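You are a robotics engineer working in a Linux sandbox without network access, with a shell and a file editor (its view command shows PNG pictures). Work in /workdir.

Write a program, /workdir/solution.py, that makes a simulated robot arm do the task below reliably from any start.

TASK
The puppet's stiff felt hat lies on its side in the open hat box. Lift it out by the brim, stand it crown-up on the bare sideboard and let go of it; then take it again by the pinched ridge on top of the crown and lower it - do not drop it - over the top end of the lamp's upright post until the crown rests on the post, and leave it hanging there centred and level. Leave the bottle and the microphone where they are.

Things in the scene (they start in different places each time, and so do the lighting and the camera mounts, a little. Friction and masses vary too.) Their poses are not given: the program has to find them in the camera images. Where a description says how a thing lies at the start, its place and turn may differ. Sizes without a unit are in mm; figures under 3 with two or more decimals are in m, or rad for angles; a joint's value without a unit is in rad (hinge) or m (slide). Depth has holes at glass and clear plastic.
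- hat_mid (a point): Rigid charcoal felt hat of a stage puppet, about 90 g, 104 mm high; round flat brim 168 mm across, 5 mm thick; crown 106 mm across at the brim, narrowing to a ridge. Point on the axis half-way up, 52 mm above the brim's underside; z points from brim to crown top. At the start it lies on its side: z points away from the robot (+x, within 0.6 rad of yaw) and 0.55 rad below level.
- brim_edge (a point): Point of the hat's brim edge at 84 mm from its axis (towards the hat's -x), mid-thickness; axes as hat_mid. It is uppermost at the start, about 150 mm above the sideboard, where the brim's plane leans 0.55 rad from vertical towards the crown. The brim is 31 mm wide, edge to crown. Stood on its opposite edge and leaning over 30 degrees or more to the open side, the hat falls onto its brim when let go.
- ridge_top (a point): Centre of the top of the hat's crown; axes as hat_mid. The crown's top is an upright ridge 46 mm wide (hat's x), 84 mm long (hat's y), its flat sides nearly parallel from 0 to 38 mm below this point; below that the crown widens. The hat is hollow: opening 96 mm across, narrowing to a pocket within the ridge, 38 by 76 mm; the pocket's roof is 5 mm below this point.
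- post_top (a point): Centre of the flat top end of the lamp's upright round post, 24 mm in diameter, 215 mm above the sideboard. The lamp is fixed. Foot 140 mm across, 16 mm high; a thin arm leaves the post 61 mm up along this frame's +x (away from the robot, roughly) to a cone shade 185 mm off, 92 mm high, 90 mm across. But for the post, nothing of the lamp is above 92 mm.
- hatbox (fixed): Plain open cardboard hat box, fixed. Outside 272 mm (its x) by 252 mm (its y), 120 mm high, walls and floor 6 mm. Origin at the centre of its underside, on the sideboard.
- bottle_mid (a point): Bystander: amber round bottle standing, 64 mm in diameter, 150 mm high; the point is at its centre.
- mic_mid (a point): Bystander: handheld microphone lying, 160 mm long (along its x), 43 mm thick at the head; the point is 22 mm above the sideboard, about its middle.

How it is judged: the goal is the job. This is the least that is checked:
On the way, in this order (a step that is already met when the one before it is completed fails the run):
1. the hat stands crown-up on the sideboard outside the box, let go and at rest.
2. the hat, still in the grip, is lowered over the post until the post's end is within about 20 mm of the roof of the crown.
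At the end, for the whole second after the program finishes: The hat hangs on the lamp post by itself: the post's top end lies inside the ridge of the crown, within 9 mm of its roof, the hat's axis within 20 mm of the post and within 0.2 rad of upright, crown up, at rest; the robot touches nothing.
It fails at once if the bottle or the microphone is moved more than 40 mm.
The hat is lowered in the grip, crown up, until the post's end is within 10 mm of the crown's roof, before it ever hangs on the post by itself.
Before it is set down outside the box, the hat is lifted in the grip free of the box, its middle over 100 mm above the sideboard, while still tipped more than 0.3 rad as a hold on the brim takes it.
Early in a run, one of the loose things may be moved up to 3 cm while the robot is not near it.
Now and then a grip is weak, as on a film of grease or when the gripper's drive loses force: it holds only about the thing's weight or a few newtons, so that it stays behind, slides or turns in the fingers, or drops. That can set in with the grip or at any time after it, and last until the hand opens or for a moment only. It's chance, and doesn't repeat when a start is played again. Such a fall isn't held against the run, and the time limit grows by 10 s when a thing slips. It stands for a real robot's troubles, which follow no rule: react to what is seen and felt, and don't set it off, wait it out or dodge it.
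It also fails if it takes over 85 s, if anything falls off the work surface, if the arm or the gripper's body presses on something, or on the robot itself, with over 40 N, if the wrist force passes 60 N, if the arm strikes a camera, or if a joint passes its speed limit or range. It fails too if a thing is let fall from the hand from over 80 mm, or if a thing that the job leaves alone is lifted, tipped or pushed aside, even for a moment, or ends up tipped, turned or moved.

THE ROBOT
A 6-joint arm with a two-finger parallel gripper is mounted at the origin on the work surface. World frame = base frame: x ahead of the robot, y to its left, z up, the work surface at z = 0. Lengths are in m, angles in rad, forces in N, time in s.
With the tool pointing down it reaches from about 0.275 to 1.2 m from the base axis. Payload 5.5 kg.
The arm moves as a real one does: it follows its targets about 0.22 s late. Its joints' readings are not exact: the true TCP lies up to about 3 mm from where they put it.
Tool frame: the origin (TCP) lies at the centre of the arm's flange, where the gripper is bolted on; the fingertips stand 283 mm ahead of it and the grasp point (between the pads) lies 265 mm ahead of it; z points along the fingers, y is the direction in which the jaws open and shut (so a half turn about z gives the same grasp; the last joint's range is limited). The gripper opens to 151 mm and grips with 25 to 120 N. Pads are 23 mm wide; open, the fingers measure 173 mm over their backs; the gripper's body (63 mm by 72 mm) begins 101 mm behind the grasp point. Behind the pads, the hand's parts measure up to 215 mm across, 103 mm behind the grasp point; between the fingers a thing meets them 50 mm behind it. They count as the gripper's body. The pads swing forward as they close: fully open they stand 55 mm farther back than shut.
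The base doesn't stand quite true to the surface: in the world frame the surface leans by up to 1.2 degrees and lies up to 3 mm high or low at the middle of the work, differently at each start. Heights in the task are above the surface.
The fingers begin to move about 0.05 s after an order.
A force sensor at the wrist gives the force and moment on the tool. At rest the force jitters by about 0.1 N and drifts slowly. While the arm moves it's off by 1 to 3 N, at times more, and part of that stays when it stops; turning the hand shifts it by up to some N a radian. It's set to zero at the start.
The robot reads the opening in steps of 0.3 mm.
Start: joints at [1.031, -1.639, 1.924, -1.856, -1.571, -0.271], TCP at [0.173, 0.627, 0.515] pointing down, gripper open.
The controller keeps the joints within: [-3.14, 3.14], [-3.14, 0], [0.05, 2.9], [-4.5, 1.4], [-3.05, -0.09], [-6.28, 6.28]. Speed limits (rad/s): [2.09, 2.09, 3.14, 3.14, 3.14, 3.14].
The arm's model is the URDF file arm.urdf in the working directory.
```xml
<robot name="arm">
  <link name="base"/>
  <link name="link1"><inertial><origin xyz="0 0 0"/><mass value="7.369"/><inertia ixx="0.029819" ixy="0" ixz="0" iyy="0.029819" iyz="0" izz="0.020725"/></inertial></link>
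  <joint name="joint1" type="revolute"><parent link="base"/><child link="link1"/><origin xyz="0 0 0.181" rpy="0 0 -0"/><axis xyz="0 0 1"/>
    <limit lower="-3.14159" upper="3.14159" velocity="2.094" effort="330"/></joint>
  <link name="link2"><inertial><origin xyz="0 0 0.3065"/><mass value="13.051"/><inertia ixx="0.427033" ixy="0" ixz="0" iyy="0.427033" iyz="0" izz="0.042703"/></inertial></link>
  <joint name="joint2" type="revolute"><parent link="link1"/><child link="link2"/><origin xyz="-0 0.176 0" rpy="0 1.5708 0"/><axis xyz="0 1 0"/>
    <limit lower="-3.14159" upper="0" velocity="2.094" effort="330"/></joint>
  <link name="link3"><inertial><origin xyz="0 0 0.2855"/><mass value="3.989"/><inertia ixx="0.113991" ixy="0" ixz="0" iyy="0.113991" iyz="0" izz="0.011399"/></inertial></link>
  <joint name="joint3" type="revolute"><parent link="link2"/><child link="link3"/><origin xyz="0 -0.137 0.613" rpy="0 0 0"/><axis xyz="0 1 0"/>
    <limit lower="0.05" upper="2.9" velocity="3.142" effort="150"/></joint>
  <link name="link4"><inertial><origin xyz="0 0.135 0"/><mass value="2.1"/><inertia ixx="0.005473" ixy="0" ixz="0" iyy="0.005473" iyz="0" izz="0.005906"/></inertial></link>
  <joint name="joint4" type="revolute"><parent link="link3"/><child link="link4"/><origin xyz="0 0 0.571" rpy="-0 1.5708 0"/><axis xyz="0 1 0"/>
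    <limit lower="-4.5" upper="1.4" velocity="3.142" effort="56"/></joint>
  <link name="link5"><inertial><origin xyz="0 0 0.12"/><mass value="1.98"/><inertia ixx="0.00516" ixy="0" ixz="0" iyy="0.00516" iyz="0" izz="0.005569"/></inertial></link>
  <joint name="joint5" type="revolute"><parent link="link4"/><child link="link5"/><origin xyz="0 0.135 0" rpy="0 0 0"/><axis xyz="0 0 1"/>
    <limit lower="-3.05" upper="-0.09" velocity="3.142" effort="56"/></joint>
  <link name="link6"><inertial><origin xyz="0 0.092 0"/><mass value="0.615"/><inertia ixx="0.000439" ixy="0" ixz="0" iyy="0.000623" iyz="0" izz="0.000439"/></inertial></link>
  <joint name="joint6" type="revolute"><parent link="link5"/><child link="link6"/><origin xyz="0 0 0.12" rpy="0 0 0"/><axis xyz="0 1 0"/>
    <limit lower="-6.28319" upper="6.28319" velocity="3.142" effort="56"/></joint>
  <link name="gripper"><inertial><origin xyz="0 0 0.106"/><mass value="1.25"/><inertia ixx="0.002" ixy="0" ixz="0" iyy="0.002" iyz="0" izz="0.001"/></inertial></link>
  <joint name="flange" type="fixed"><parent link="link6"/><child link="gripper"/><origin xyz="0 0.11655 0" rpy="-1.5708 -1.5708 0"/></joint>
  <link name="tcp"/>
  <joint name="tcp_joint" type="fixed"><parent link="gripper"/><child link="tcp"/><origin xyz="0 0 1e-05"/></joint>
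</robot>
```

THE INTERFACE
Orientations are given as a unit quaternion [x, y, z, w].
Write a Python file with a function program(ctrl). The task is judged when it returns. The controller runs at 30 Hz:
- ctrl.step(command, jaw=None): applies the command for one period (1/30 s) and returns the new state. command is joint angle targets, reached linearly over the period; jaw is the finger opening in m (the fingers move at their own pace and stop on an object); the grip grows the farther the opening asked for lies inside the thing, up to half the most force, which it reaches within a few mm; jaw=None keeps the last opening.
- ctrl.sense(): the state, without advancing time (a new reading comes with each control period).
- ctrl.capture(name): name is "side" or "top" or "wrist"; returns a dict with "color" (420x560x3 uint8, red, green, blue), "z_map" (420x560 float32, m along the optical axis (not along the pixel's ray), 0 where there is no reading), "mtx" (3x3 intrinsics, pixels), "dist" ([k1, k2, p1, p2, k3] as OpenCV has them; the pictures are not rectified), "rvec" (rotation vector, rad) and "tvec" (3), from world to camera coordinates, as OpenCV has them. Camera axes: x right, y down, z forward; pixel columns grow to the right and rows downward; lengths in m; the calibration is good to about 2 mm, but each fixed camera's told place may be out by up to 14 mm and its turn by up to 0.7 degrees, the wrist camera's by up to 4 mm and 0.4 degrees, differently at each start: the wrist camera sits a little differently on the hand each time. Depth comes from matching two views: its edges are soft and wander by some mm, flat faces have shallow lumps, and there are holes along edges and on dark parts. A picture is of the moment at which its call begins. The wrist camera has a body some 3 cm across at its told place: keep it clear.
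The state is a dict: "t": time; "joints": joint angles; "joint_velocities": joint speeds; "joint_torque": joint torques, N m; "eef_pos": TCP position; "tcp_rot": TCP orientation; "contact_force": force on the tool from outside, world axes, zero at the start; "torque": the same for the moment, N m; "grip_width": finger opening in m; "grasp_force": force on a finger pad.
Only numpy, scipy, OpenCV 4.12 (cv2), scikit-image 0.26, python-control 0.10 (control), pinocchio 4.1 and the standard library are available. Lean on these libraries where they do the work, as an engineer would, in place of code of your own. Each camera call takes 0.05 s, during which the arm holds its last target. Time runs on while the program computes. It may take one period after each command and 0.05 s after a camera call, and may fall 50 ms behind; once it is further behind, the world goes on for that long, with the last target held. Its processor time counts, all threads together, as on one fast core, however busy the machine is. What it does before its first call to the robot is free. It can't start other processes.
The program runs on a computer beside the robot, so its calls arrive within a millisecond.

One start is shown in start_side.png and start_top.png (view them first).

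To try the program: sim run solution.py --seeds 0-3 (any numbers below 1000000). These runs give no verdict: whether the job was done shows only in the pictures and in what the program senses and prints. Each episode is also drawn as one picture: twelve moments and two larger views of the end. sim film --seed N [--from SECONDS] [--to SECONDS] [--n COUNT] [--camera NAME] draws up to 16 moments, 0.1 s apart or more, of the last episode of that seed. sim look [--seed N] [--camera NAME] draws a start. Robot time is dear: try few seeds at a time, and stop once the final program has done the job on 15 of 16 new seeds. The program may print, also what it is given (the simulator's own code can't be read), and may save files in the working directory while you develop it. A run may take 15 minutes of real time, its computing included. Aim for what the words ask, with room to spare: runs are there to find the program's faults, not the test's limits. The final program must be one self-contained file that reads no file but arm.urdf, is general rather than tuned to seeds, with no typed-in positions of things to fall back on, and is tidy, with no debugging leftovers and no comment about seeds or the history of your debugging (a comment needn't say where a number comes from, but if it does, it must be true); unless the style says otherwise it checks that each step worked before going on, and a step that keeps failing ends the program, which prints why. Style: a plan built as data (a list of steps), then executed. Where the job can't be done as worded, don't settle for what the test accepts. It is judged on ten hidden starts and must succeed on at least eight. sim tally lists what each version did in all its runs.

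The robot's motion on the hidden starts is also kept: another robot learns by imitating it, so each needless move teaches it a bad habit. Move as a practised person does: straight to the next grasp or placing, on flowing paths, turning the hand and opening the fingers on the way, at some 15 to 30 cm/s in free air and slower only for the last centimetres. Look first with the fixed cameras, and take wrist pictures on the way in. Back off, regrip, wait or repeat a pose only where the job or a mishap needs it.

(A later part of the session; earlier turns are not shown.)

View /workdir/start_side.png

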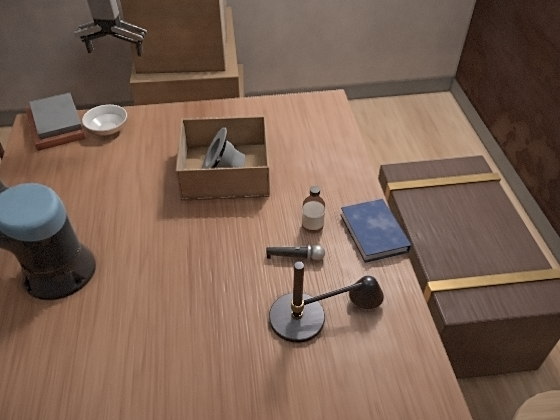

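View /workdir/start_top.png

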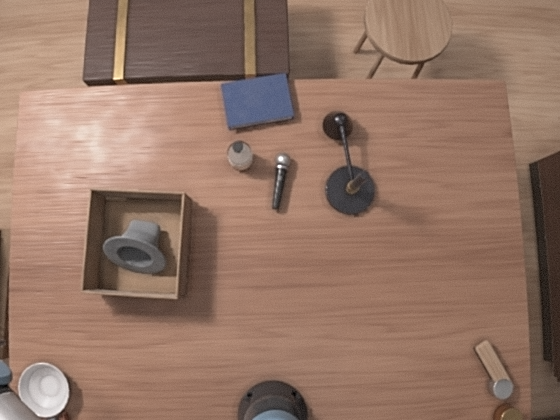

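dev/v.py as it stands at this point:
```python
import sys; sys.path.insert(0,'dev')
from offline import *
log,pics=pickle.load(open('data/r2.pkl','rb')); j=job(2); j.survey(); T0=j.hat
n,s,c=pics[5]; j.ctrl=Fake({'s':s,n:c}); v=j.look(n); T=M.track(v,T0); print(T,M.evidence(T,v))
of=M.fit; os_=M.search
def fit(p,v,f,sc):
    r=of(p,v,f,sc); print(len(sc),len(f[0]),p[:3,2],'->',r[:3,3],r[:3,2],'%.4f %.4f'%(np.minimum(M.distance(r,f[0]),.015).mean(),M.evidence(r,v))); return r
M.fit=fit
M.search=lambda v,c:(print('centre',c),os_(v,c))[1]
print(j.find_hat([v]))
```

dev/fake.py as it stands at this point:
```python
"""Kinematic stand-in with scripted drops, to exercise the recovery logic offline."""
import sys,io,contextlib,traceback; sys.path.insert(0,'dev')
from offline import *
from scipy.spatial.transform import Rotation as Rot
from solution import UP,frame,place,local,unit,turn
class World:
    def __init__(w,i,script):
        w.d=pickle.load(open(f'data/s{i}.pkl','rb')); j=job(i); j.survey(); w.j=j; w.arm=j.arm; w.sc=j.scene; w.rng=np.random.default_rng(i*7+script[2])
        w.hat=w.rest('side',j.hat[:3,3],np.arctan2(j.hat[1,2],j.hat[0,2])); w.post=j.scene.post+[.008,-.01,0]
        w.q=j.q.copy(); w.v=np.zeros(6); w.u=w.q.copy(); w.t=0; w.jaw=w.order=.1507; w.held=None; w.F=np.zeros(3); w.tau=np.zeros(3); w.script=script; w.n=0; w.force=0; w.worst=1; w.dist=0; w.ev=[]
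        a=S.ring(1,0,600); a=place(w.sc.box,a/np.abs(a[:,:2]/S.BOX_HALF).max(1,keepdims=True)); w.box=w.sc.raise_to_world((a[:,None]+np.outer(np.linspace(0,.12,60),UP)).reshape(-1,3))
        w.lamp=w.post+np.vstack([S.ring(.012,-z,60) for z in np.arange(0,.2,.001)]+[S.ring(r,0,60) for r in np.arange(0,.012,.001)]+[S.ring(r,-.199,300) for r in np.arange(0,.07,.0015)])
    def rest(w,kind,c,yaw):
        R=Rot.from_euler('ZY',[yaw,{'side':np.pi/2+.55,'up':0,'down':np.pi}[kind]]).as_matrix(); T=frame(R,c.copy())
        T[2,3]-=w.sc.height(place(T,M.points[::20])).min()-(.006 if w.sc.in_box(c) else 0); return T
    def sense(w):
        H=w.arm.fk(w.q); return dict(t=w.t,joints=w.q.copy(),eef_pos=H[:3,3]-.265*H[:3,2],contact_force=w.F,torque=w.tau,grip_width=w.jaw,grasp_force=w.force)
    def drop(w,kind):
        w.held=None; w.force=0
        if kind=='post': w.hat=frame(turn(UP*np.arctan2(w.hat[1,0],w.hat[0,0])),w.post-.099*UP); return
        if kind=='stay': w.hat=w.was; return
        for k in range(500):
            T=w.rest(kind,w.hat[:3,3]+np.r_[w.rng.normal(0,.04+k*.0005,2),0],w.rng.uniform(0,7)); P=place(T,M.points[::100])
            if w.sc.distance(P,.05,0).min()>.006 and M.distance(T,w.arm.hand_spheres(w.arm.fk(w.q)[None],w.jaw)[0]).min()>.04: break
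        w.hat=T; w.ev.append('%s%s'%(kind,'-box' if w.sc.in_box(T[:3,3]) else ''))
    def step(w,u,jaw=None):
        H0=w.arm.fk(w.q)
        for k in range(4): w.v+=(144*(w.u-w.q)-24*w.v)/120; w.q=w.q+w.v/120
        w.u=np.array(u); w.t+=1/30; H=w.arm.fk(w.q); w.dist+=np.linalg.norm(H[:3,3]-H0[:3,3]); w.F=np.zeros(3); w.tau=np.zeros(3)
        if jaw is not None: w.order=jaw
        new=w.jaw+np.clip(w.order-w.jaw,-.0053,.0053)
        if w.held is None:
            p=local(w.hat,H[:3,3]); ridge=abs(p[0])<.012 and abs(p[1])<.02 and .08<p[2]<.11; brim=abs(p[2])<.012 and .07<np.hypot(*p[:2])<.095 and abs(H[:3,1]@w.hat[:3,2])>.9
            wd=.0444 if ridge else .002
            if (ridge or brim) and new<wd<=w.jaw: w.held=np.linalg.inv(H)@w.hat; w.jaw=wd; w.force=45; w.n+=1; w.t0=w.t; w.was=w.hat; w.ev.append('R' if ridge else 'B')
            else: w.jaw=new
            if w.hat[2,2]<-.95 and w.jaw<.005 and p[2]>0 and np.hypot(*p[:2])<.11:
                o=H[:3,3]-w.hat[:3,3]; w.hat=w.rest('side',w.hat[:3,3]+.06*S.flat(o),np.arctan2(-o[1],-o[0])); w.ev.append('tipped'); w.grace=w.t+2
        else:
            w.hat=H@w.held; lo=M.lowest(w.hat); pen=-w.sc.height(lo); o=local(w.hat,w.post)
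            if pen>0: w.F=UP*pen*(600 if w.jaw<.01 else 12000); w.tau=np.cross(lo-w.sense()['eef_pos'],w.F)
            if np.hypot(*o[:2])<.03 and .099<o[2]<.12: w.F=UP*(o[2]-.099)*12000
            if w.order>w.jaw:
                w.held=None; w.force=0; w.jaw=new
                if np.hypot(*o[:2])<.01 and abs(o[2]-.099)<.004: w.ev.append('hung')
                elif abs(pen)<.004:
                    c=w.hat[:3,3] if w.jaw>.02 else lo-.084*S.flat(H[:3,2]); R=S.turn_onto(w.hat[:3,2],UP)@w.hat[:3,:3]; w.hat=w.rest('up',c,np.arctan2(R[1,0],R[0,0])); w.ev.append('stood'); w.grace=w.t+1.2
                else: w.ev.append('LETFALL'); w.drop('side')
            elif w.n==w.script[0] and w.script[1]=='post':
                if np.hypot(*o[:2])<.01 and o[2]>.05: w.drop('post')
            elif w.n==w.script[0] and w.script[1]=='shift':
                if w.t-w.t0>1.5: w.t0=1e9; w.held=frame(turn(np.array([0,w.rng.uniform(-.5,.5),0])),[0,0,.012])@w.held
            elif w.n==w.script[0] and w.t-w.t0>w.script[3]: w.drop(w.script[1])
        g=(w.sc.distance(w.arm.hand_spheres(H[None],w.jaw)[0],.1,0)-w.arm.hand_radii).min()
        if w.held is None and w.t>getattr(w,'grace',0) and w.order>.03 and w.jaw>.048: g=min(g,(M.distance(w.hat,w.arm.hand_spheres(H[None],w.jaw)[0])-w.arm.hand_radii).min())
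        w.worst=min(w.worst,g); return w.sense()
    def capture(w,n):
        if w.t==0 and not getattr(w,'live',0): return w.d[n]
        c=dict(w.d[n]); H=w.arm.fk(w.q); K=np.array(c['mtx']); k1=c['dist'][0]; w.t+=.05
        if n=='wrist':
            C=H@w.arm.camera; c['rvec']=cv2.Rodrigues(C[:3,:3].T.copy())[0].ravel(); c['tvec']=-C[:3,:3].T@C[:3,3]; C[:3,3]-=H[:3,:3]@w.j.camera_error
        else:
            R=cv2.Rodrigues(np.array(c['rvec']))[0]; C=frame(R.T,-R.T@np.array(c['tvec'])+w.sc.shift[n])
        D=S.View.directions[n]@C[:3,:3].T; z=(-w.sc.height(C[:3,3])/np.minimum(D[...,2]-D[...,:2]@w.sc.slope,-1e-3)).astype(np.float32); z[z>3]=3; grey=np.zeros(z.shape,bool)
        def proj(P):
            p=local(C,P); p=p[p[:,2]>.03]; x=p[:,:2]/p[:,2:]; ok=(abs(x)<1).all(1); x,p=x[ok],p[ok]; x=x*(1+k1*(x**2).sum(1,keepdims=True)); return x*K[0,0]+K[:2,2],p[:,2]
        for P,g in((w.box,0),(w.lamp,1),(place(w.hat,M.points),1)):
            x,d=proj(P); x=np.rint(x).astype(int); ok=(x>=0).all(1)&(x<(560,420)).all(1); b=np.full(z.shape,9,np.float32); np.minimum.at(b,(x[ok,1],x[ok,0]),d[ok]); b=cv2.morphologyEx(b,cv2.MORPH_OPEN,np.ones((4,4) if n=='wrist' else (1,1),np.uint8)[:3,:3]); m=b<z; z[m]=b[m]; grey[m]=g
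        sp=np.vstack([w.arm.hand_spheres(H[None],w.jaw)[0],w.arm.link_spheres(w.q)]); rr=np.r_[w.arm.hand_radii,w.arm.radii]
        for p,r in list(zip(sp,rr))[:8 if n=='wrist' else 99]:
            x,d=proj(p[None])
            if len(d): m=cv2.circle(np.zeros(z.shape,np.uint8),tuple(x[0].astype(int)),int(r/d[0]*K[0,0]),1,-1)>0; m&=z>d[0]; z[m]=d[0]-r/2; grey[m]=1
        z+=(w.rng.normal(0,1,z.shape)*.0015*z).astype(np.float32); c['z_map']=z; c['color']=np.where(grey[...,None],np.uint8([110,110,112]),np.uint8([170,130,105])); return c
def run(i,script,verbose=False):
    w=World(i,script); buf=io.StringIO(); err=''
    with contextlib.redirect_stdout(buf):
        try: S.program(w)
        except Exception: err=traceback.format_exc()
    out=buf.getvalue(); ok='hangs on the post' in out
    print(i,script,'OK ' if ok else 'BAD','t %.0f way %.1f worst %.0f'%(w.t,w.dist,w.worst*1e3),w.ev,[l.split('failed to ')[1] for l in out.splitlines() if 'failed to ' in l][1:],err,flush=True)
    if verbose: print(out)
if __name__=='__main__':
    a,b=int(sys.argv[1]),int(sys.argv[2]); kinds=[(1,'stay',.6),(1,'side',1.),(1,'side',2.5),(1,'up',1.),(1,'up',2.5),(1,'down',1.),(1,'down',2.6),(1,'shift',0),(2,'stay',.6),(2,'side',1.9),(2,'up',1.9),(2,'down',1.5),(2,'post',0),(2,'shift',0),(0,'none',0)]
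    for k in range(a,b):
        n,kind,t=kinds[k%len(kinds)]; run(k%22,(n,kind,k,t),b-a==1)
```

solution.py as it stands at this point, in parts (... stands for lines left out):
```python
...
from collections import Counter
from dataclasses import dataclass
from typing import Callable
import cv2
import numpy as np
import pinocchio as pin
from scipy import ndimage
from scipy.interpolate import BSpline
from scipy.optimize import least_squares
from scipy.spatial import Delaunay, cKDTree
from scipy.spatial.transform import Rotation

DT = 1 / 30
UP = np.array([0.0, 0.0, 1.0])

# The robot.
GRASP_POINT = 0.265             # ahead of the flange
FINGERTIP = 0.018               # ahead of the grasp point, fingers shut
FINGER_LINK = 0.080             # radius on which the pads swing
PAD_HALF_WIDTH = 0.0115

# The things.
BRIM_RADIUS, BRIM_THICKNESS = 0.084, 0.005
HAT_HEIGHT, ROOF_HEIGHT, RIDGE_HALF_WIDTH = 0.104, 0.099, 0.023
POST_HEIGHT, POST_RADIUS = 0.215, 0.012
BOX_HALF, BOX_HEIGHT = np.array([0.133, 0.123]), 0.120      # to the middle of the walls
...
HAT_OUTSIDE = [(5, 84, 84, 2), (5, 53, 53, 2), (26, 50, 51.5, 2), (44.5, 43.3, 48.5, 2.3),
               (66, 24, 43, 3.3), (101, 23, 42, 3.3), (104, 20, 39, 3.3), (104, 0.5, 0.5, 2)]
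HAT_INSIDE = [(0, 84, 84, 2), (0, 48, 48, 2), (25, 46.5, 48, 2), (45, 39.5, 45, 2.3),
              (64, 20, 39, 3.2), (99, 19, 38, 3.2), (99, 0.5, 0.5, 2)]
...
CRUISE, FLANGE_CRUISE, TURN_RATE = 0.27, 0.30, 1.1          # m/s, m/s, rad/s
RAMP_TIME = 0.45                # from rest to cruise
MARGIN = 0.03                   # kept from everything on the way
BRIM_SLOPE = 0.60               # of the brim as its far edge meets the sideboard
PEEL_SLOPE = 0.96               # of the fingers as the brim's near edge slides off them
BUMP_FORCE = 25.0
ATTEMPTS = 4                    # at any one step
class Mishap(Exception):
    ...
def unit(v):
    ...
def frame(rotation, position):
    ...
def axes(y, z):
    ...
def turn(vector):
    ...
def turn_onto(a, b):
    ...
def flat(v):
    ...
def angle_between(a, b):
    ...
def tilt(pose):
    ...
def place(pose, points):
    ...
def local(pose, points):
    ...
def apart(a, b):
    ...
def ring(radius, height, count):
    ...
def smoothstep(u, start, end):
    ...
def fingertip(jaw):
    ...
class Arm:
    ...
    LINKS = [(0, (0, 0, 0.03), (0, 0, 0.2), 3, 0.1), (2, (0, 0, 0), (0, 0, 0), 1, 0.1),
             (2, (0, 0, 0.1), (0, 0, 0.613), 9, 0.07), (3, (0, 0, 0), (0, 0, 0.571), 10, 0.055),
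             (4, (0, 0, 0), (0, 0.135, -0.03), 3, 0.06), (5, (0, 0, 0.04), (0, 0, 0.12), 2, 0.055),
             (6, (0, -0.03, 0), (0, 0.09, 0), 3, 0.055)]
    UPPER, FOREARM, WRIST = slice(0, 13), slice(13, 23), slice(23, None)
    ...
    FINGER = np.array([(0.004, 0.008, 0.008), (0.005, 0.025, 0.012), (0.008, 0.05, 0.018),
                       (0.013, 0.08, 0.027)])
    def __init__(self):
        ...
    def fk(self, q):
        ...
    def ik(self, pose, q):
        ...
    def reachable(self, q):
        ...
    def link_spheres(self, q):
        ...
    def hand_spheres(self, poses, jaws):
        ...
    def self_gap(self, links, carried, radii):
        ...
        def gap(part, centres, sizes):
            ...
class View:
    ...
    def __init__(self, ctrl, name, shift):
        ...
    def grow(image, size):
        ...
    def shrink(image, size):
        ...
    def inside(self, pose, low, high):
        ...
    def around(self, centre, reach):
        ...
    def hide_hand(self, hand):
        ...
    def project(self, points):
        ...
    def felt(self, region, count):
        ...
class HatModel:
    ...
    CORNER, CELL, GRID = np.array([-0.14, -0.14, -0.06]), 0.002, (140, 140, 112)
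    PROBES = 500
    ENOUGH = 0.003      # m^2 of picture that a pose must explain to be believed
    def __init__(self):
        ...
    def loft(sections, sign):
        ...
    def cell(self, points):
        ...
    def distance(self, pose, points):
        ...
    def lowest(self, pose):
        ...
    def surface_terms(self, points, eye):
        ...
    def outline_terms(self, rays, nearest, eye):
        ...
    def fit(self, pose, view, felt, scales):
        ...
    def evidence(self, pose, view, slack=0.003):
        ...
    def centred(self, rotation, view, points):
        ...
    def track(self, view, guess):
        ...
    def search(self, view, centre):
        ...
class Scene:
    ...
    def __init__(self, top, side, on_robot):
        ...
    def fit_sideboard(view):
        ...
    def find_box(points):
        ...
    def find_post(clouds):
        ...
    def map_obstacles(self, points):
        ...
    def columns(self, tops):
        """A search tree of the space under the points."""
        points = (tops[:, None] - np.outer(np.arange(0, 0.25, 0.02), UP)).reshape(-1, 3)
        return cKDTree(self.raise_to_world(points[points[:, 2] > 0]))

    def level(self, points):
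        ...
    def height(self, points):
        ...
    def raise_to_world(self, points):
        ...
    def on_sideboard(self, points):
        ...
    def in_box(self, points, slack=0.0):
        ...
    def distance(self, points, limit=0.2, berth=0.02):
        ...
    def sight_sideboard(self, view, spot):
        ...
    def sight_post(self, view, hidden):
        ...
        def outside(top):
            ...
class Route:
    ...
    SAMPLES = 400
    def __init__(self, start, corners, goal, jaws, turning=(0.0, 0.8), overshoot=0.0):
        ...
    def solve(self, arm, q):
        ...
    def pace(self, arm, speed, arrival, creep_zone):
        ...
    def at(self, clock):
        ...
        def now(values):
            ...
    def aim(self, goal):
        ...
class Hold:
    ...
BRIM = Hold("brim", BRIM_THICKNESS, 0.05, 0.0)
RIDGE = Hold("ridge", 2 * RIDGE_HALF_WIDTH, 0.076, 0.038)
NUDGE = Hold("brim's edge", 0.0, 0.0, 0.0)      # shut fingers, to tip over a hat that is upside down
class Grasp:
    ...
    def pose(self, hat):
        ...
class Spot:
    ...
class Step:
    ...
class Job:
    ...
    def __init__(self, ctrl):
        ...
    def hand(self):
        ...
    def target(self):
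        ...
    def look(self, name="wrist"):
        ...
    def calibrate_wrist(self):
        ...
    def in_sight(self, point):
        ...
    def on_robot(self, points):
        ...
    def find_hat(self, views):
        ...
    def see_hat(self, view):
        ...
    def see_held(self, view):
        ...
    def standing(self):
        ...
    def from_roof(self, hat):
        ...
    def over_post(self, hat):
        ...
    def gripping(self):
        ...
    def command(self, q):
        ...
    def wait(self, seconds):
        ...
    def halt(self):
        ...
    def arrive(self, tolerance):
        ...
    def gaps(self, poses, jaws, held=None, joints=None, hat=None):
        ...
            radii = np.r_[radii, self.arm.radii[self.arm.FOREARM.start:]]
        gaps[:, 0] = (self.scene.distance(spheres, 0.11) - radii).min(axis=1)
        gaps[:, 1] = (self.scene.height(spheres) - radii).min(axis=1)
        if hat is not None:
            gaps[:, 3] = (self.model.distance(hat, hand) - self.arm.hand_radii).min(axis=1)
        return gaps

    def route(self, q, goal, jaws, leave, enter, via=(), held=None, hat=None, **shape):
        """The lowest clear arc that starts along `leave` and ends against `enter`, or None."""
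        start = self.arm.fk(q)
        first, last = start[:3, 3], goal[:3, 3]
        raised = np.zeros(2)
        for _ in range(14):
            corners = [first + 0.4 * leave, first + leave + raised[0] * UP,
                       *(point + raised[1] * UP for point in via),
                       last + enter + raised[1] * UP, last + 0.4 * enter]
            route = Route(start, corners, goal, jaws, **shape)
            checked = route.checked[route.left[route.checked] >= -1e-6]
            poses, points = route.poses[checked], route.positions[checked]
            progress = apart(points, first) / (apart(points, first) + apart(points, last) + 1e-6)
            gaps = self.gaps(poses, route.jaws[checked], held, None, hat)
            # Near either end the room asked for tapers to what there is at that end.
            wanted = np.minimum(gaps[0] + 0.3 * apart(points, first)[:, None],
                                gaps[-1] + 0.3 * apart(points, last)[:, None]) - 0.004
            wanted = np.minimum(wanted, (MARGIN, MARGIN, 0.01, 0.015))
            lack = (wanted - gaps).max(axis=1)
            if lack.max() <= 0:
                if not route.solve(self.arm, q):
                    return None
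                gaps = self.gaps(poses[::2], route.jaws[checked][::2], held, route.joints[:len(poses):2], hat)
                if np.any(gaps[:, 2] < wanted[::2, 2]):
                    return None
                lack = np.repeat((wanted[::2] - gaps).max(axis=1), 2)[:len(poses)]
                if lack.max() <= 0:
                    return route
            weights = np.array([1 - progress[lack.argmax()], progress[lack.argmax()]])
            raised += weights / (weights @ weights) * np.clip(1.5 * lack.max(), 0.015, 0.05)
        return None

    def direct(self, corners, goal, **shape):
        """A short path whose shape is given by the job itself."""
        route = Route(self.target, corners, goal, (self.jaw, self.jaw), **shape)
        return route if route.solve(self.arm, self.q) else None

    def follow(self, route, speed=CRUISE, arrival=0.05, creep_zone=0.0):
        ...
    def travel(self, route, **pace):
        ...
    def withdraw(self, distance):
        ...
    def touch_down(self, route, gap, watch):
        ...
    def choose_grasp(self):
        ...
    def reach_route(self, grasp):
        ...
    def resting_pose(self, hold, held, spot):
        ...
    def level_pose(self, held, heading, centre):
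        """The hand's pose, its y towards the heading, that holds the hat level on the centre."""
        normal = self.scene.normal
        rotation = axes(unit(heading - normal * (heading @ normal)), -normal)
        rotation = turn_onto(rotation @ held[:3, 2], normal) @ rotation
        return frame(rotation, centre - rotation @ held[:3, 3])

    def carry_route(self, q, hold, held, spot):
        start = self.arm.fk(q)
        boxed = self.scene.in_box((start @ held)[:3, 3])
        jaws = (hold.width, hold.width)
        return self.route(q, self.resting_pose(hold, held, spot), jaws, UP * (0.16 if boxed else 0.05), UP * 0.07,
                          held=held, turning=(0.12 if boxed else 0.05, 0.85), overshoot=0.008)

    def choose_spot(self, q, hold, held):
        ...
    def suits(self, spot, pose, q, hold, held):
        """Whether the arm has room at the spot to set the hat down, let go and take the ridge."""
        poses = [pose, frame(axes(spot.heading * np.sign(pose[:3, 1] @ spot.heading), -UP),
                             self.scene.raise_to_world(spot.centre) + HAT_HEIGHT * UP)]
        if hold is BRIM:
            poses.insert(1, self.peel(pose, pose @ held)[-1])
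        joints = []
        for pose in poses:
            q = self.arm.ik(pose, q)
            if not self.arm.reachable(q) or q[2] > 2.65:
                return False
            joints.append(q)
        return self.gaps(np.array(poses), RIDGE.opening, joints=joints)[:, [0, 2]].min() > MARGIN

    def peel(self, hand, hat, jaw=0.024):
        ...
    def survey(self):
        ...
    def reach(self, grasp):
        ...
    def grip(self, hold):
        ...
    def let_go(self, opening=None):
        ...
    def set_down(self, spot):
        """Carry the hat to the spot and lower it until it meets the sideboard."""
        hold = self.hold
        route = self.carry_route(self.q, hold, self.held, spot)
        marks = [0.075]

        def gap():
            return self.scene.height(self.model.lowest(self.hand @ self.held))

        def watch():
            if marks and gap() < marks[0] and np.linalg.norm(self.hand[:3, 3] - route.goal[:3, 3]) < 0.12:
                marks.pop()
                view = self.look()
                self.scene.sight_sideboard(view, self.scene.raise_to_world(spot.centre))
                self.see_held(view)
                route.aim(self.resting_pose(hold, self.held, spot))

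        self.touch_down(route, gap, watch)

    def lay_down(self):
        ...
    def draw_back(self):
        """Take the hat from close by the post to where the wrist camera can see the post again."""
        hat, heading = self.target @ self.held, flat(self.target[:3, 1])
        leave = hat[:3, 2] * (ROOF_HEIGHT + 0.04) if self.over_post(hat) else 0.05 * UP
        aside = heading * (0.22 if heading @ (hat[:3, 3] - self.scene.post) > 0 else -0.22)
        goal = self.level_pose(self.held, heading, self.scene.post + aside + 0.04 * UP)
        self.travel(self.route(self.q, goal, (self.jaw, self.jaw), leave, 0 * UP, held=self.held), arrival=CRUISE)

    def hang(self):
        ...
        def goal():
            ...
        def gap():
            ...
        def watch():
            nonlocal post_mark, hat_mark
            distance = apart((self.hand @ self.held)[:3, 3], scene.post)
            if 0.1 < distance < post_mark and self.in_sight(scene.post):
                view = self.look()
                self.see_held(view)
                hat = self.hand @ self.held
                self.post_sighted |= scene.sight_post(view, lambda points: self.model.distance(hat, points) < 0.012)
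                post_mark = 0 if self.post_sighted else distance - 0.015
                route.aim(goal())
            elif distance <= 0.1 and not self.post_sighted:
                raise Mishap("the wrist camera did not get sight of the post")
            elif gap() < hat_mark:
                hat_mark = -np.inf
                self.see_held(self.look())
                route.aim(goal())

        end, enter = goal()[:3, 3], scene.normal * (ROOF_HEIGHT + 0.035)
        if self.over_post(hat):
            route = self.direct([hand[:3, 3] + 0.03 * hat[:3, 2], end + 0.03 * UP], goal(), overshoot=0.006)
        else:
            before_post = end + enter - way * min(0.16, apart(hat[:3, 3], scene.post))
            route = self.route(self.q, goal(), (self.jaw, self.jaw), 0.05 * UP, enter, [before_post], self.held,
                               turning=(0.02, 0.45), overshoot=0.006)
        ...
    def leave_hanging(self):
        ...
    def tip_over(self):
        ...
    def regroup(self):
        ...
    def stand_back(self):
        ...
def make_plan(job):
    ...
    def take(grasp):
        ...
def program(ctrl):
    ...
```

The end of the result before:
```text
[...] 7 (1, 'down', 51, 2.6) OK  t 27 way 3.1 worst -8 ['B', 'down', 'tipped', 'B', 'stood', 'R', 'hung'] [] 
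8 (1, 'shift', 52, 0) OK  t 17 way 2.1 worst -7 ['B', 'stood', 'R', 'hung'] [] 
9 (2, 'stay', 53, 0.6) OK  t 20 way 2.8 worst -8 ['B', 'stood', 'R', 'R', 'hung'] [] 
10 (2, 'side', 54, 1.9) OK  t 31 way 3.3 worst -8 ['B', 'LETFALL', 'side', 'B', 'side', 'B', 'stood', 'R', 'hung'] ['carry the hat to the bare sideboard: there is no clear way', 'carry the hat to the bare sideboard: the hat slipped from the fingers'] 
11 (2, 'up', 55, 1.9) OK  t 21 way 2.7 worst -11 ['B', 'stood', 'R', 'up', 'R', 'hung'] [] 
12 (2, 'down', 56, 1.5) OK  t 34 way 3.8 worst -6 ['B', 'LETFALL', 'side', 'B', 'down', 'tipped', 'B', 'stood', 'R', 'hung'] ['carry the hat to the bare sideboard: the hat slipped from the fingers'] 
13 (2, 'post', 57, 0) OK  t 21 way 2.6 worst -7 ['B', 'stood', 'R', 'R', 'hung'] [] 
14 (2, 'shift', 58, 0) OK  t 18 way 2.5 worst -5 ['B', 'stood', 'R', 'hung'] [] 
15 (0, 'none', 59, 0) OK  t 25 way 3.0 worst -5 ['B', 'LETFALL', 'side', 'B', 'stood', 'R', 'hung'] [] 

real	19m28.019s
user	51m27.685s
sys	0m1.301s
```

```bash
cd /workdir; export OMP_NUM_THREADS=1; sed -i "s/w.ev.append('LETFALL')/w.ev.append('LETFALL%.1f'%(pen*1e3))/; s/        w.worst=min(w.worst,g); return w.sense()/        if g<w.worst: w.worst=g; w.when=(round(w.t,2),round(w.jaw,3),w.ev[-1:])\n        return w.sense()/; s/w.worst\*1e3),w.ev/w.worst*1e3),w.when,w.ev/" dev/fake.py
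time timeout 300 python3 -m cProfile -s tottime dev/fake.py 59 60 | head -50 | cut -c1-200
cat > dev/plantest.py <<'E'
import sys; sys.path.insert(0,'dev')
from fake import *
from collections import Counter
bad=Counter(); n=0
for i in range(int(sys.argv[1]),int(sys.argv[2])):
    w=World(i,(0,'',i,0)); j=w.j; plan=S.make_plan(j); g,q=j.choose_grasp(); held=np.linalg.inv(g.pose(j.hat))@j.hat
    r=j.carry_route(q,S.BRIM,held,plan[2].arguments[0])
    for k in range(9):
        w.q=r.joints[w.rng.integers(5,len(r.joints)-3)]; j.q=w.q.copy(); w.jaw=j.jaw=.05; j.state=w.sense(); w.hat=j.hand@held
        kind=('side','up','down')[k%3]; w.drop(kind); j.hat=w.hat; j.stood=j.standing(); t=time.time(); n+=1
        oc=j.gaps; last=[]
        def gaps(*a,**kw):
            x=oc(*a,**kw); last[:]=[x]; return x
        j.gaps=gaps
        try: S.make_plan(j); e=None
        except S.Mishap as m: e=str(m); bad[e]+=1
        j.gaps=oc
        if e or time.time()-t>1: print(i,w.ev[-1],e,'%.1fs'%(time.time()-t),j.hat[:3,3],'near %.3f'%j.scene.distance(place(j.hat,M.hull),.1,0).min(),flush=True)
print(n,bad)
E
time timeout 900 python3 dev/plantest.py 0 6
```

```text
15 (0, 'none', 59, 0) OK  t 25 way 3.0 worst -5 (20.42, np.float64(0.05), ['stood']) ['B', 'LETFALL4.3', 'side', 'B', 'stood', 'R', 'hung'] [] 
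  0.0 s  look the scene over
  0.0 s  reach for the brim
  3.6 s  grip the brim
  3.9 s  carry the hat to the bare sideboard
  8.6 s  stand the hat and let go
  9.8 s  failed to stand the hat and let go: the hat does not stand crown-up
  9.8 s  find the hat again
 10.1 s  reach for the brim
 13.2 s  grip the brim
 13.6 s  carry the hat to the bare sideboard
 16.8 s  stand the hat and let go
 18.1 s  reach for the ridge
 20.3 s  grip the ridge
 20.5 s  lower the hat over the post
 24.4 s  leave the hat hanging
The hat hangs on the post, 0.3 mm off centre, tilted 0.019 rad, its roof -0.8 mm above the post's end.

         1468220 function calls (1449919 primitive calls) in 3.069 seconds

   Ordered by: internal time

   ncalls  tottime  percall  cumtime  percall filename:lineno(function)
        2    0.318    0.159    0.318    0.159 {built-in method scipy.ndimage._nd_image.euclidean_feature_transform}
   100/96    0.204    0.002    0.209    0.002 {built-in method _imp.create_dynamic}
       18    0.193    0.011    0.534    0.030 fake.py:58(capture)
    23007    0.147    0.000    0.147    0.000 {method 'reduce' of 'numpy.ufunc' objects}
      154    0.106    0.001    0.175    0.001 fake.py:66(proj)
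       42    0.084    0.002    0.084    0.002 {method 'at' of 'numpy.ufunc' objects}
      809    0.081    0.000    0.107    0.000 solution.py:503(distance)
      968    0.074    0.000    0.192    0.000 solution.py:316(surface_terms)
     1055    0.063    0.000    0.063    0.000 {method 'read' of '_io.BufferedReader' objects}
      535    0.057    0.000    0.057    0.000 {built-in method marshal.loads}
        1    0.046    0.046    0.470    0.470 solution.py:270(__init__)
        3    0.042    0.014    0.042    0.014 {undistortPoints}
       22    0.040    0.002    0.678    0.031 solution.py:195(__init__)
     3099    0.040    0.000    0.129    0.000 numeric.py:1556(cross)
    21748    0.037    0.000    0.059    0.000 numeric.py:1420(normalize_axis_tuple)
        2    0.030    0.015    0.352    0.176 _morphology.py:2436(distance_transform_edt)
     1086    0.030    0.000    0.073    0.000 solution.py:154(ik)
     2728    0.029    0.000    0.034    0.000 solution.py:93(place)
     3424    0.029    0.000    0.029    0.000 solution.py:98(local)
      112    0.026    0.000    0.364    0.003 solution.py:338(fit)
      740    0.025    0.000    0.186    0.000 fake.py:26(step)
    10510    0.025    0.000    0.093    0.000 numeric.py:1482(moveaxis)
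     7097    0.025    0.000    0.055    0.000 _linalg.py:2623(norm)
    12504    0.025    0.000    0.025    0.000 {method 'astype' of 'numpy.ndarray' objects}
       71    0.023    0.000    0.023    0.000 {transform}
     3177    0.022    0.000    0.051    0.000 _linalg.py:382(solve)
      456    0.021    0.000    0.112    0.000 solution.py:325(outline_terms)
0 up the hat lies where the hand cannot take it 0.0s [0.467 0.198 0.002] near 0.007
1 up-box there is no bare place to stand the hat 204.5s [ 0.589 -0.184  0.004] near 0.010
3 side there is no bare place to stand the hat 40.3s [ 0.462 -0.245  0.074] near 0.009
3 up-box there is no bare place to stand the hat 114.0s [ 0.364 -0.382  0.007] near 0.007
3 side there is no bare place to stand the hat 35.9s [ 0.43  -0.224  0.074] near 0.018
4 up-box None 26.8s [0.556 0.2   0.007] near 0.010
54 Counter({'there is no bare place to stand the hat': 4, 'the hat lies where the hand cannot take it': 1})

real	0m3.242s
user	0m2.919s
sys	0m0.207s

real	7m4.552s
user	7m4.344s
sys	0m0.128s
```

```bash
cd /workdir; export OMP_NUM_THREADS=1; sed -i "s/elif abs(pen)<.004/elif -.003<pen<.007/; s/w.order>.03 and w.jaw>.048/w.order>.045 and (w.jaw>.07 or abs(w.jaw-.05)<1e-4)/" dev/fake.py; python3 - <<'E'
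s=open('solution.py').read()
def rep(a,b):
    global s
    assert s.count(a)==1,(s.count(a),a); s=s.replace(a,b)
def between(a,b,new):
    global s
    i=s.index(a); k=s.index(b,i); s=s[:i]+new+s[k:]
rep("np.arange(0, 0.25, 0.02), UP","np.arange(0, 0.25, 0.0125), UP")
between('    def route(self','    def direct','''    def route(self, q, goal, jaws, leave, enter, via=(), held=None, hat=None, turning=(0.0, 0.8), overshoot=0.0,
              spare=0.0):
        """The lowest clear arc that starts along `leave` and ends against `enter`, or None."""
        start = self.arm.fk(q)
        first, last = start[:3, 3], goal[:3, 3]
        raised, turning, with_arm = np.zeros(2), np.array(turning), False
        for _ in range(10):
            corners = [first + 0.4 * leave, first + leave + raised[0] * UP,
                       *(point + raised[1] * UP for point in via),
                       last + enter + raised[1] * UP, last + 0.4 * enter]
            route = Route(start, corners, goal, jaws, turning, overshoot)
            lack, progress = self.lack(route, held, hat, spare)
            if lack.max() <= 0:
                if not route.solve(self.arm, q):
                    return None
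                lack, progress = self.lack(route, held, hat, spare)
                if lack.max() <= 0:
                    return route
                if lack[2] > 0:     # the arm is in its own way, which height does not cure
                    return None
            weights = np.array([1 - progress, progress])
            raised += weights / (weights @ weights) * np.clip(1.5 * lack.max(), 0.015, 0.06)
            turning[0] = min(turning[0] + 0.04 * (progress < 0.1), turning[1] - 0.25)
        return None

    def lack(self, route, held, hat, spare):
        """By how much each kind of gap falls short along the route, and how far across it is worst."""
        above = route.left[route.checked] >= -1e-4
        index, joints = route.checked[above], None if route.joints is None else route.joints[above]
        gaps = self.gaps(route.poses[index], route.jaws[index], held, joints, hat)
        gone, to_go = (apart(route.positions[index], end)[:, None] for end in route.positions[[0, -1]])
        # Near either end the room asked for tapers to what there is at that end.
        wanted = np.minimum(gaps[0] + 0.25 * gone, gaps[-1] + 0.25 * to_go) - (0.009, 0.004, 0.01, 0.004)
        lack = np.minimum(wanted, np.array([MARGIN, MARGIN, 0.01, 0.015]) + spare) - gaps
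        worst = lack.max(axis=1).argmax()
        return lack.max(axis=0), gone[worst, 0] / (gone[worst, 0] + to_go[worst, 0] + 1e-6)

''')
rep("raised, turning, with_arm = np.zeros(2), np.array(turning), False","raised, turning = np.zeros(2), np.array(turning)")
between('    def carry_route','    def suits','''    def lift(self, hand, held):
        """How a carry starts: up and out of the box, and away from whatever the hat lies against."""
        rise = UP * (0.16 if self.scene.in_box((hand @ held)[:3, 3]) else 0.05)
        hull, ways = place(hand @ held, self.model.hull), ring(0.02, 0, 8)
        if self.scene.distance(hull, berth=0).min() > 0.02:
            return rise
        room = self.scene.distance(hull + ways[:, None], berth=0).min(axis=1)
        return rise + 1.5 * ways[room.argmax()]

    def carry_route(self, q, hold, held, spot, spare=0.0):
        leave = self.lift(self.arm.fk(q), held)
        return self.route(q, self.resting_pose(hold, held, spot), (hold.width, hold.width), leave, UP * 0.07,
                          held=held, turning=(0.75 * leave[2], 0.85), overshoot=0.008, spare=spare)

    def choose_spot(self, q, hold, held):
        """The cheapest spot with a clear way to it; the longer the search, the less room to spare it asks for."""
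        spots = (spot for spot, pose in self.spots(self.arm.fk(q), hold, held) if self.suits(spot, pose, q, hold, held))
        for spare, spot in zip(np.linspace(0.006, -0.006, 16), spots):
            if self.carry_route(q, hold, held, spot, spare):
                return spot
        raise Mishap("there is no clear way to a bare place")

    def spots(self, hand, hold, held):
        """Bare places and headings, with the hand's pose at each, in order of the way and turning they cost."""
        scene = self.scene
        grid = np.mgrid[-0.2:0.9:0.03, -0.7:0.7:0.03, 0:1].reshape(3, -1).T
        grid = grid[(np.linalg.norm(grid, axis=1) > 0.3) & (apart(grid, scene.post) > 0.24)]
        grid = grid[scene.on_sideboard(grid[:, None] + ring(0.2, 0, 8)).all(axis=1)]
        room = scene.distance(scene.raise_to_world(grid) + 0.01 * UP) - BRIM_RADIUS
        grid, room = grid[room > 0.045], room[room > 0.045]
        headings = ring(1, 0, 24)
        at_origin = np.array([self.resting_pose(hold, held, Spot(np.zeros(3), way)) for way in headings])
        turns = np.array([angle_between(hand, pose) for pose in at_origin])
        way = apart(grid, (hand @ held)[:3, 3]) + apart(grid, scene.post) + 2 * np.maximum(0.08 - room, 0)
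        onward = np.arccos(np.abs(flat(scene.post - grid) @ headings.T).clip(0, 1))
        cost = way[:, None] + 0.3 * turns + 0.1 * onward
        order = np.column_stack(np.unravel_index(np.argsort(cost, axis=None), cost.shape))
        tried = Counter()
        for first in range(0, min(len(order), 3000), 200):
            cells, ways = order[first:first + 200].T
            poses = at_origin[ways]
            poses[:, :3, 3] += scene.raise_to_world(grid[cells]) - scene.offset * UP
            fits = self.gaps(poses, 0.03)[:, 0] > MARGIN + 0.01
            fits &= apart(poses[:, :3, 3] - WRIST_TO_GRASP * poses[:, :3, 2], np.zeros(3)) > 0.33
            for cell, index, pose in zip(cells[fits], ways[fits], poses[fits]):
                tried[index] += 1
                if tried[index] <= 12:
                    yield Spot(grid[cell], headings[index]), pose

''')
rep("FINGERTIP = 0.018 ","WRIST_TO_GRASP = 0.382          # from the fifth joint's axis\nFINGERTIP = 0.018 ")
rep("        route = self.carry_route(self.q, hold, self.held, spot)\n","        route = self.carry_route(self.q, hold, self.held, spot) or self.carry_route(self.q, hold, self.held, spot, -0.01)\n")
rep("self.jaw), 0.05 * UP, enter, [before_post], self.held,\n                               turning","self.jaw), self.lift(hand, self.held), enter,\n                               [before_post], self.held, turning")
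rep("if self.over_post(hat) else 0.05 * UP","if self.over_post(hat) else self.lift(self.target, self.held)")
rep('''        return self.gaps(np.array(poses), RIDGE.opening, joints=joints)[:, [0, 2]].min() > MARGIN
''','''        gaps = self.gaps(np.array(poses), RIDGE.opening, joints=joints)
        return gaps[:, 0].min() > MARGIN and gaps[:, 2].min() > MARGIN
''')
open('solution.py','w').write(s)
E
time (for k in 0 1 2; do timeout 400 python3 dev/plantest.py $((k*7)) $((k*7+7)) > dev/f$k.txt 2>&1 & done; timeout 400 python3 dev/offline.py | cut -c1-20,125-250 > dev/f3.txt; wait); cat dev/f?.txt
```

```text
0 up the hat lies where the hand cannot take it 0.0s [0.467 0.199 0.002] near 0.004
63 Counter({'the hat lies where the hand cannot take it': 1})
63 Counter()
16 up the hat lies where the hand cannot take it 0.0s [ 0.414 -0.2    0.005] near 0.005
63 Counter({'the hat lies where the hand cannot take it': 1})
0 0.29 0.05 0.03 hat 0 spot [0.46 0.08] 75 L 0.70 T 4.5 zmax 0.34 [-1.033 -1.677  2.47  -1.569 -0.938 -4.186]
1 0.12 0.06 0.03 hat 0 spot [0.37 0.02] 75 L 0.65 T 3.9 zmax 0.34 [-1.297 -1.731  2.486 -1.427 -1.136 -4.389]
2 0.13 0.06 0.03 hat 0 spot [ 0.43 -0.01] 60 L 0.69 T 4.4 zmax 0.35 [-1.358 -1.766  2.54  -1.519 -0.983 -4.239]
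3 0.11 0.06 0.03 hat spot [ 0.43 -0.07] -75 L 0.73 T 4.6 zmax 0.35 [ 0.29  -1.584  2.617 -2.563 -2.541  0.05 ]
4 0.12 0.05 0.02 hat spot [ 0.4  -0.04] -75 L 0.64 T 3.8 zmax 0.33 [ 0.386 -1.64   2.607 -2.359 -2.53   0.217]
5 0.12 0.06 0.03 hat spot [0.46 0.08] -60 L 0.71 T 4.5 zmax 0.33 [ 0.59  -1.528  2.533 -2.479 -2.538  0.117]
6 0.11 0.05 0.03 hat spot [0.46 0.02] -60 L 0.62 T 3.8 zmax 0.34 [ 0.468 -1.551  2.632 -2.733 -2.539 -0.098]
7 0.11 0.06 0.03 hat 0 spot [0.31 0.26] -30 L 0.79 T 4.9 zmax 0.33 [ 1.178 -1.626  2.595 -2.351 -2.529  0.229]
8 0.11 0.05 0.03 hat 0 spot [ 0.4  -0.04] 60 L 0.68 T 4.4 zmax 0.35 [-1.45  -1.758  2.513 -1.463 -1.052 -4.311]
9 0.11 0.06 0.03 hat spot [0.43 0.05] 75 L 0.64 T 3.9 zmax 0.34 [-1.13  -1.688  2.466 -1.508 -1.009 -4.267]
10 0.11 0.05 0.03 haw 0 spot [ 0.4  -0.04] 60 L 0.70 T 4.5 zmax 0.34 [-1.449 -1.757  2.513 -1.464 -1.051 -4.31 ]
11 0.11 0.06 0.03 haw 0 spot [ 0.4  -0.04] 60 L 0.69 T 4.5 zmax 0.34 [-1.447 -1.755  2.512 -1.466 -1.05  -4.309]
12 0.11 0.05 0.03 ha0 spot [ 0.43 -0.01] 60 L 0.62 T 3.8 zmax 0.35 [-1.356 -1.774  2.533 -1.506 -0.982 -4.237]
13 0.12 0.06 0.03 ha0 spot [0.31 0.2 ] -45 L 0.77 T 4.9 zmax 0.35 [ 1.069 -1.642  2.532 -2.073 -2.486  0.476]
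14 0.13 0.05 0.03 haw 0 spot [0.46 0.05] 60 L 0.62 T 3.7 zmax 0.35 [-1.229 -1.832  2.587 -1.567 -0.891 -4.126]
15 0.12 0.06 0.04 haw 0 spot [ 0.4  -0.01] 60 L 0.73 T 4.6 zmax 0.34 [-1.436 -1.811  2.554 -1.456 -1.042 -4.301]
16 0.13 0.06 0.03 haw 0 spot [ 0.46 -0.01] -75 L 0.74 T 4.7 zmax 0.35 [ 0.397 -1.527  2.492 -2.343 -2.528  0.236]
17 0.11 0.05 0.03 ha0 spot [0.4  0.05] -60 L 0.64 T 4.0 zmax 0.34 [ 0.612 -1.636  2.634 -2.44  -2.536  0.155]
18 0.12 0.05 0.03 haw 0 spot [ 0.4  -0.01] 60 L 0.63 T 3.8 zmax 0.34 [-1.441 -1.805  2.562 -1.468 -1.045 -4.304]
19 0.12 0.06 0.03 haw 0 spot [0.49 0.11] 60 L 0.65 T 3.9 zmax 0.33 [-1.075 -1.865  2.631 -1.684 -0.791 -3.969]
20 0.13 0.07 0.04 ha0 spot [0.43 0.14] 75 L 0.73 T 4.0 zmax 0.34 [-1.017 -1.801  2.566 -1.55  -0.926 -4.172]
21 0.13 0.20 0.03 ha0 spot [ 0.31 -0.01] 105 L 0.75 T 4.6 zmax 0.34 [-1.057 -1.522  2.28  -1.373 -1.364 -4.568]

real	0m8.807s
user	0m20.796s
sys	0m1.267s
```

```bash
cd /workdir; export OMP_NUM_THREADS=1; cat > dev/v.py <<'E'
import sys,re
src=open('dev/plantest.py').read().replace("        j.gaps=oc\n","""        j.gaps=oc
        if e:
            print('q',j.q,'hand',j.hand[:3,2:].T)
            for side in (1,-1):
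                gr=S.Grasp(S.RIDGE,j.hat[:3,0]*side); p=gr.pose(j.hat); qq=j.arm.ik(p,j.q); print(qq, None if qq is None else j.gaps(p[None],.076,joints=[qq]))
                ol=j.lack
                j.lack=lambda *a:(lambda r:(print('   ',r),r)[1])(ol(*a)); print(j.reach_route(gr)); j.lack=ol
""")
exec(src)
E
python3 dev/v.py 0 1; python3 dev/v.py 16 17
```

```text
q [-0.166 -1.979  2.083 -1.656 -1.246 -2.584] hand [[ 0.035  0.318 -0.948]
 [ 0.48   0.219  0.321]]
[ 0.053 -1.773  2.345 -2.143 -1.571 -0.213] [[-0.008  0.081  0.115  1.   ]]
    (array([-0.009, -0.051, -0.99 , -0.004]), np.float64(0.9999589287135403))
    (array([-0.009, -0.051, -0.105, -0.004]), np.float64(0.9999589287135403))
<solution.Route object at 0x7fc118c2d4a0>
[ 0.053 -1.773  2.345 -2.143 -1.571 -3.354] [[-0.008  0.081  0.115  1.   ]]
    (array([-0.009, -0.051, -0.99 , -0.004]), np.float64(0.9999589287135403))
    (array([-0.009, -0.051, -0.105, -0.004]), np.float64(0.9999589287135403))
<solution.Route object at 0x7fc118c2d4a0>
0 up the hat lies where the hand cannot take it 0.0s [0.467 0.199 0.002] near 0.004
9 Counter({'the hat lies where the hand cannot take it': 1})
q [-0.722 -1.898  1.999 -1.711 -1.72  -1.469] hand [[-0.07  -0.137 -0.988]
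 [ 0.457 -0.246  0.332]]
[-0.838 -1.879  2.411 -2.103 -1.571 -4.158] [[-0.002  0.081  0.108  1.   ]]
    (array([-0.009, -0.051, -0.99 , -0.004]), np.float64(0.9999840707717591))
    (array([-0.009, -0.051, -0.093, -0.004]), np.float64(0.9999840707717591))
<solution.Route object at 0x7f4c1fb8d090>
[-0.838 -1.879  2.411 -2.103 -1.571 -1.017] [[-0.002  0.081  0.115  1.   ]]
    (array([-0.009, -0.051, -0.99 , -0.004]), np.float64(0.9999840707717591))
    (array([-0.009, -0.051, -0.093, -0.004]), np.float64(0.9999840707717591))
<solution.Route object at 0x7f4c1fb8d090>
16 up the hat lies where the hand cannot take it 0.0s [ 0.414 -0.2    0.005] near 0.005
9 Counter({'the hat lies where the hand cannot take it': 1})
```

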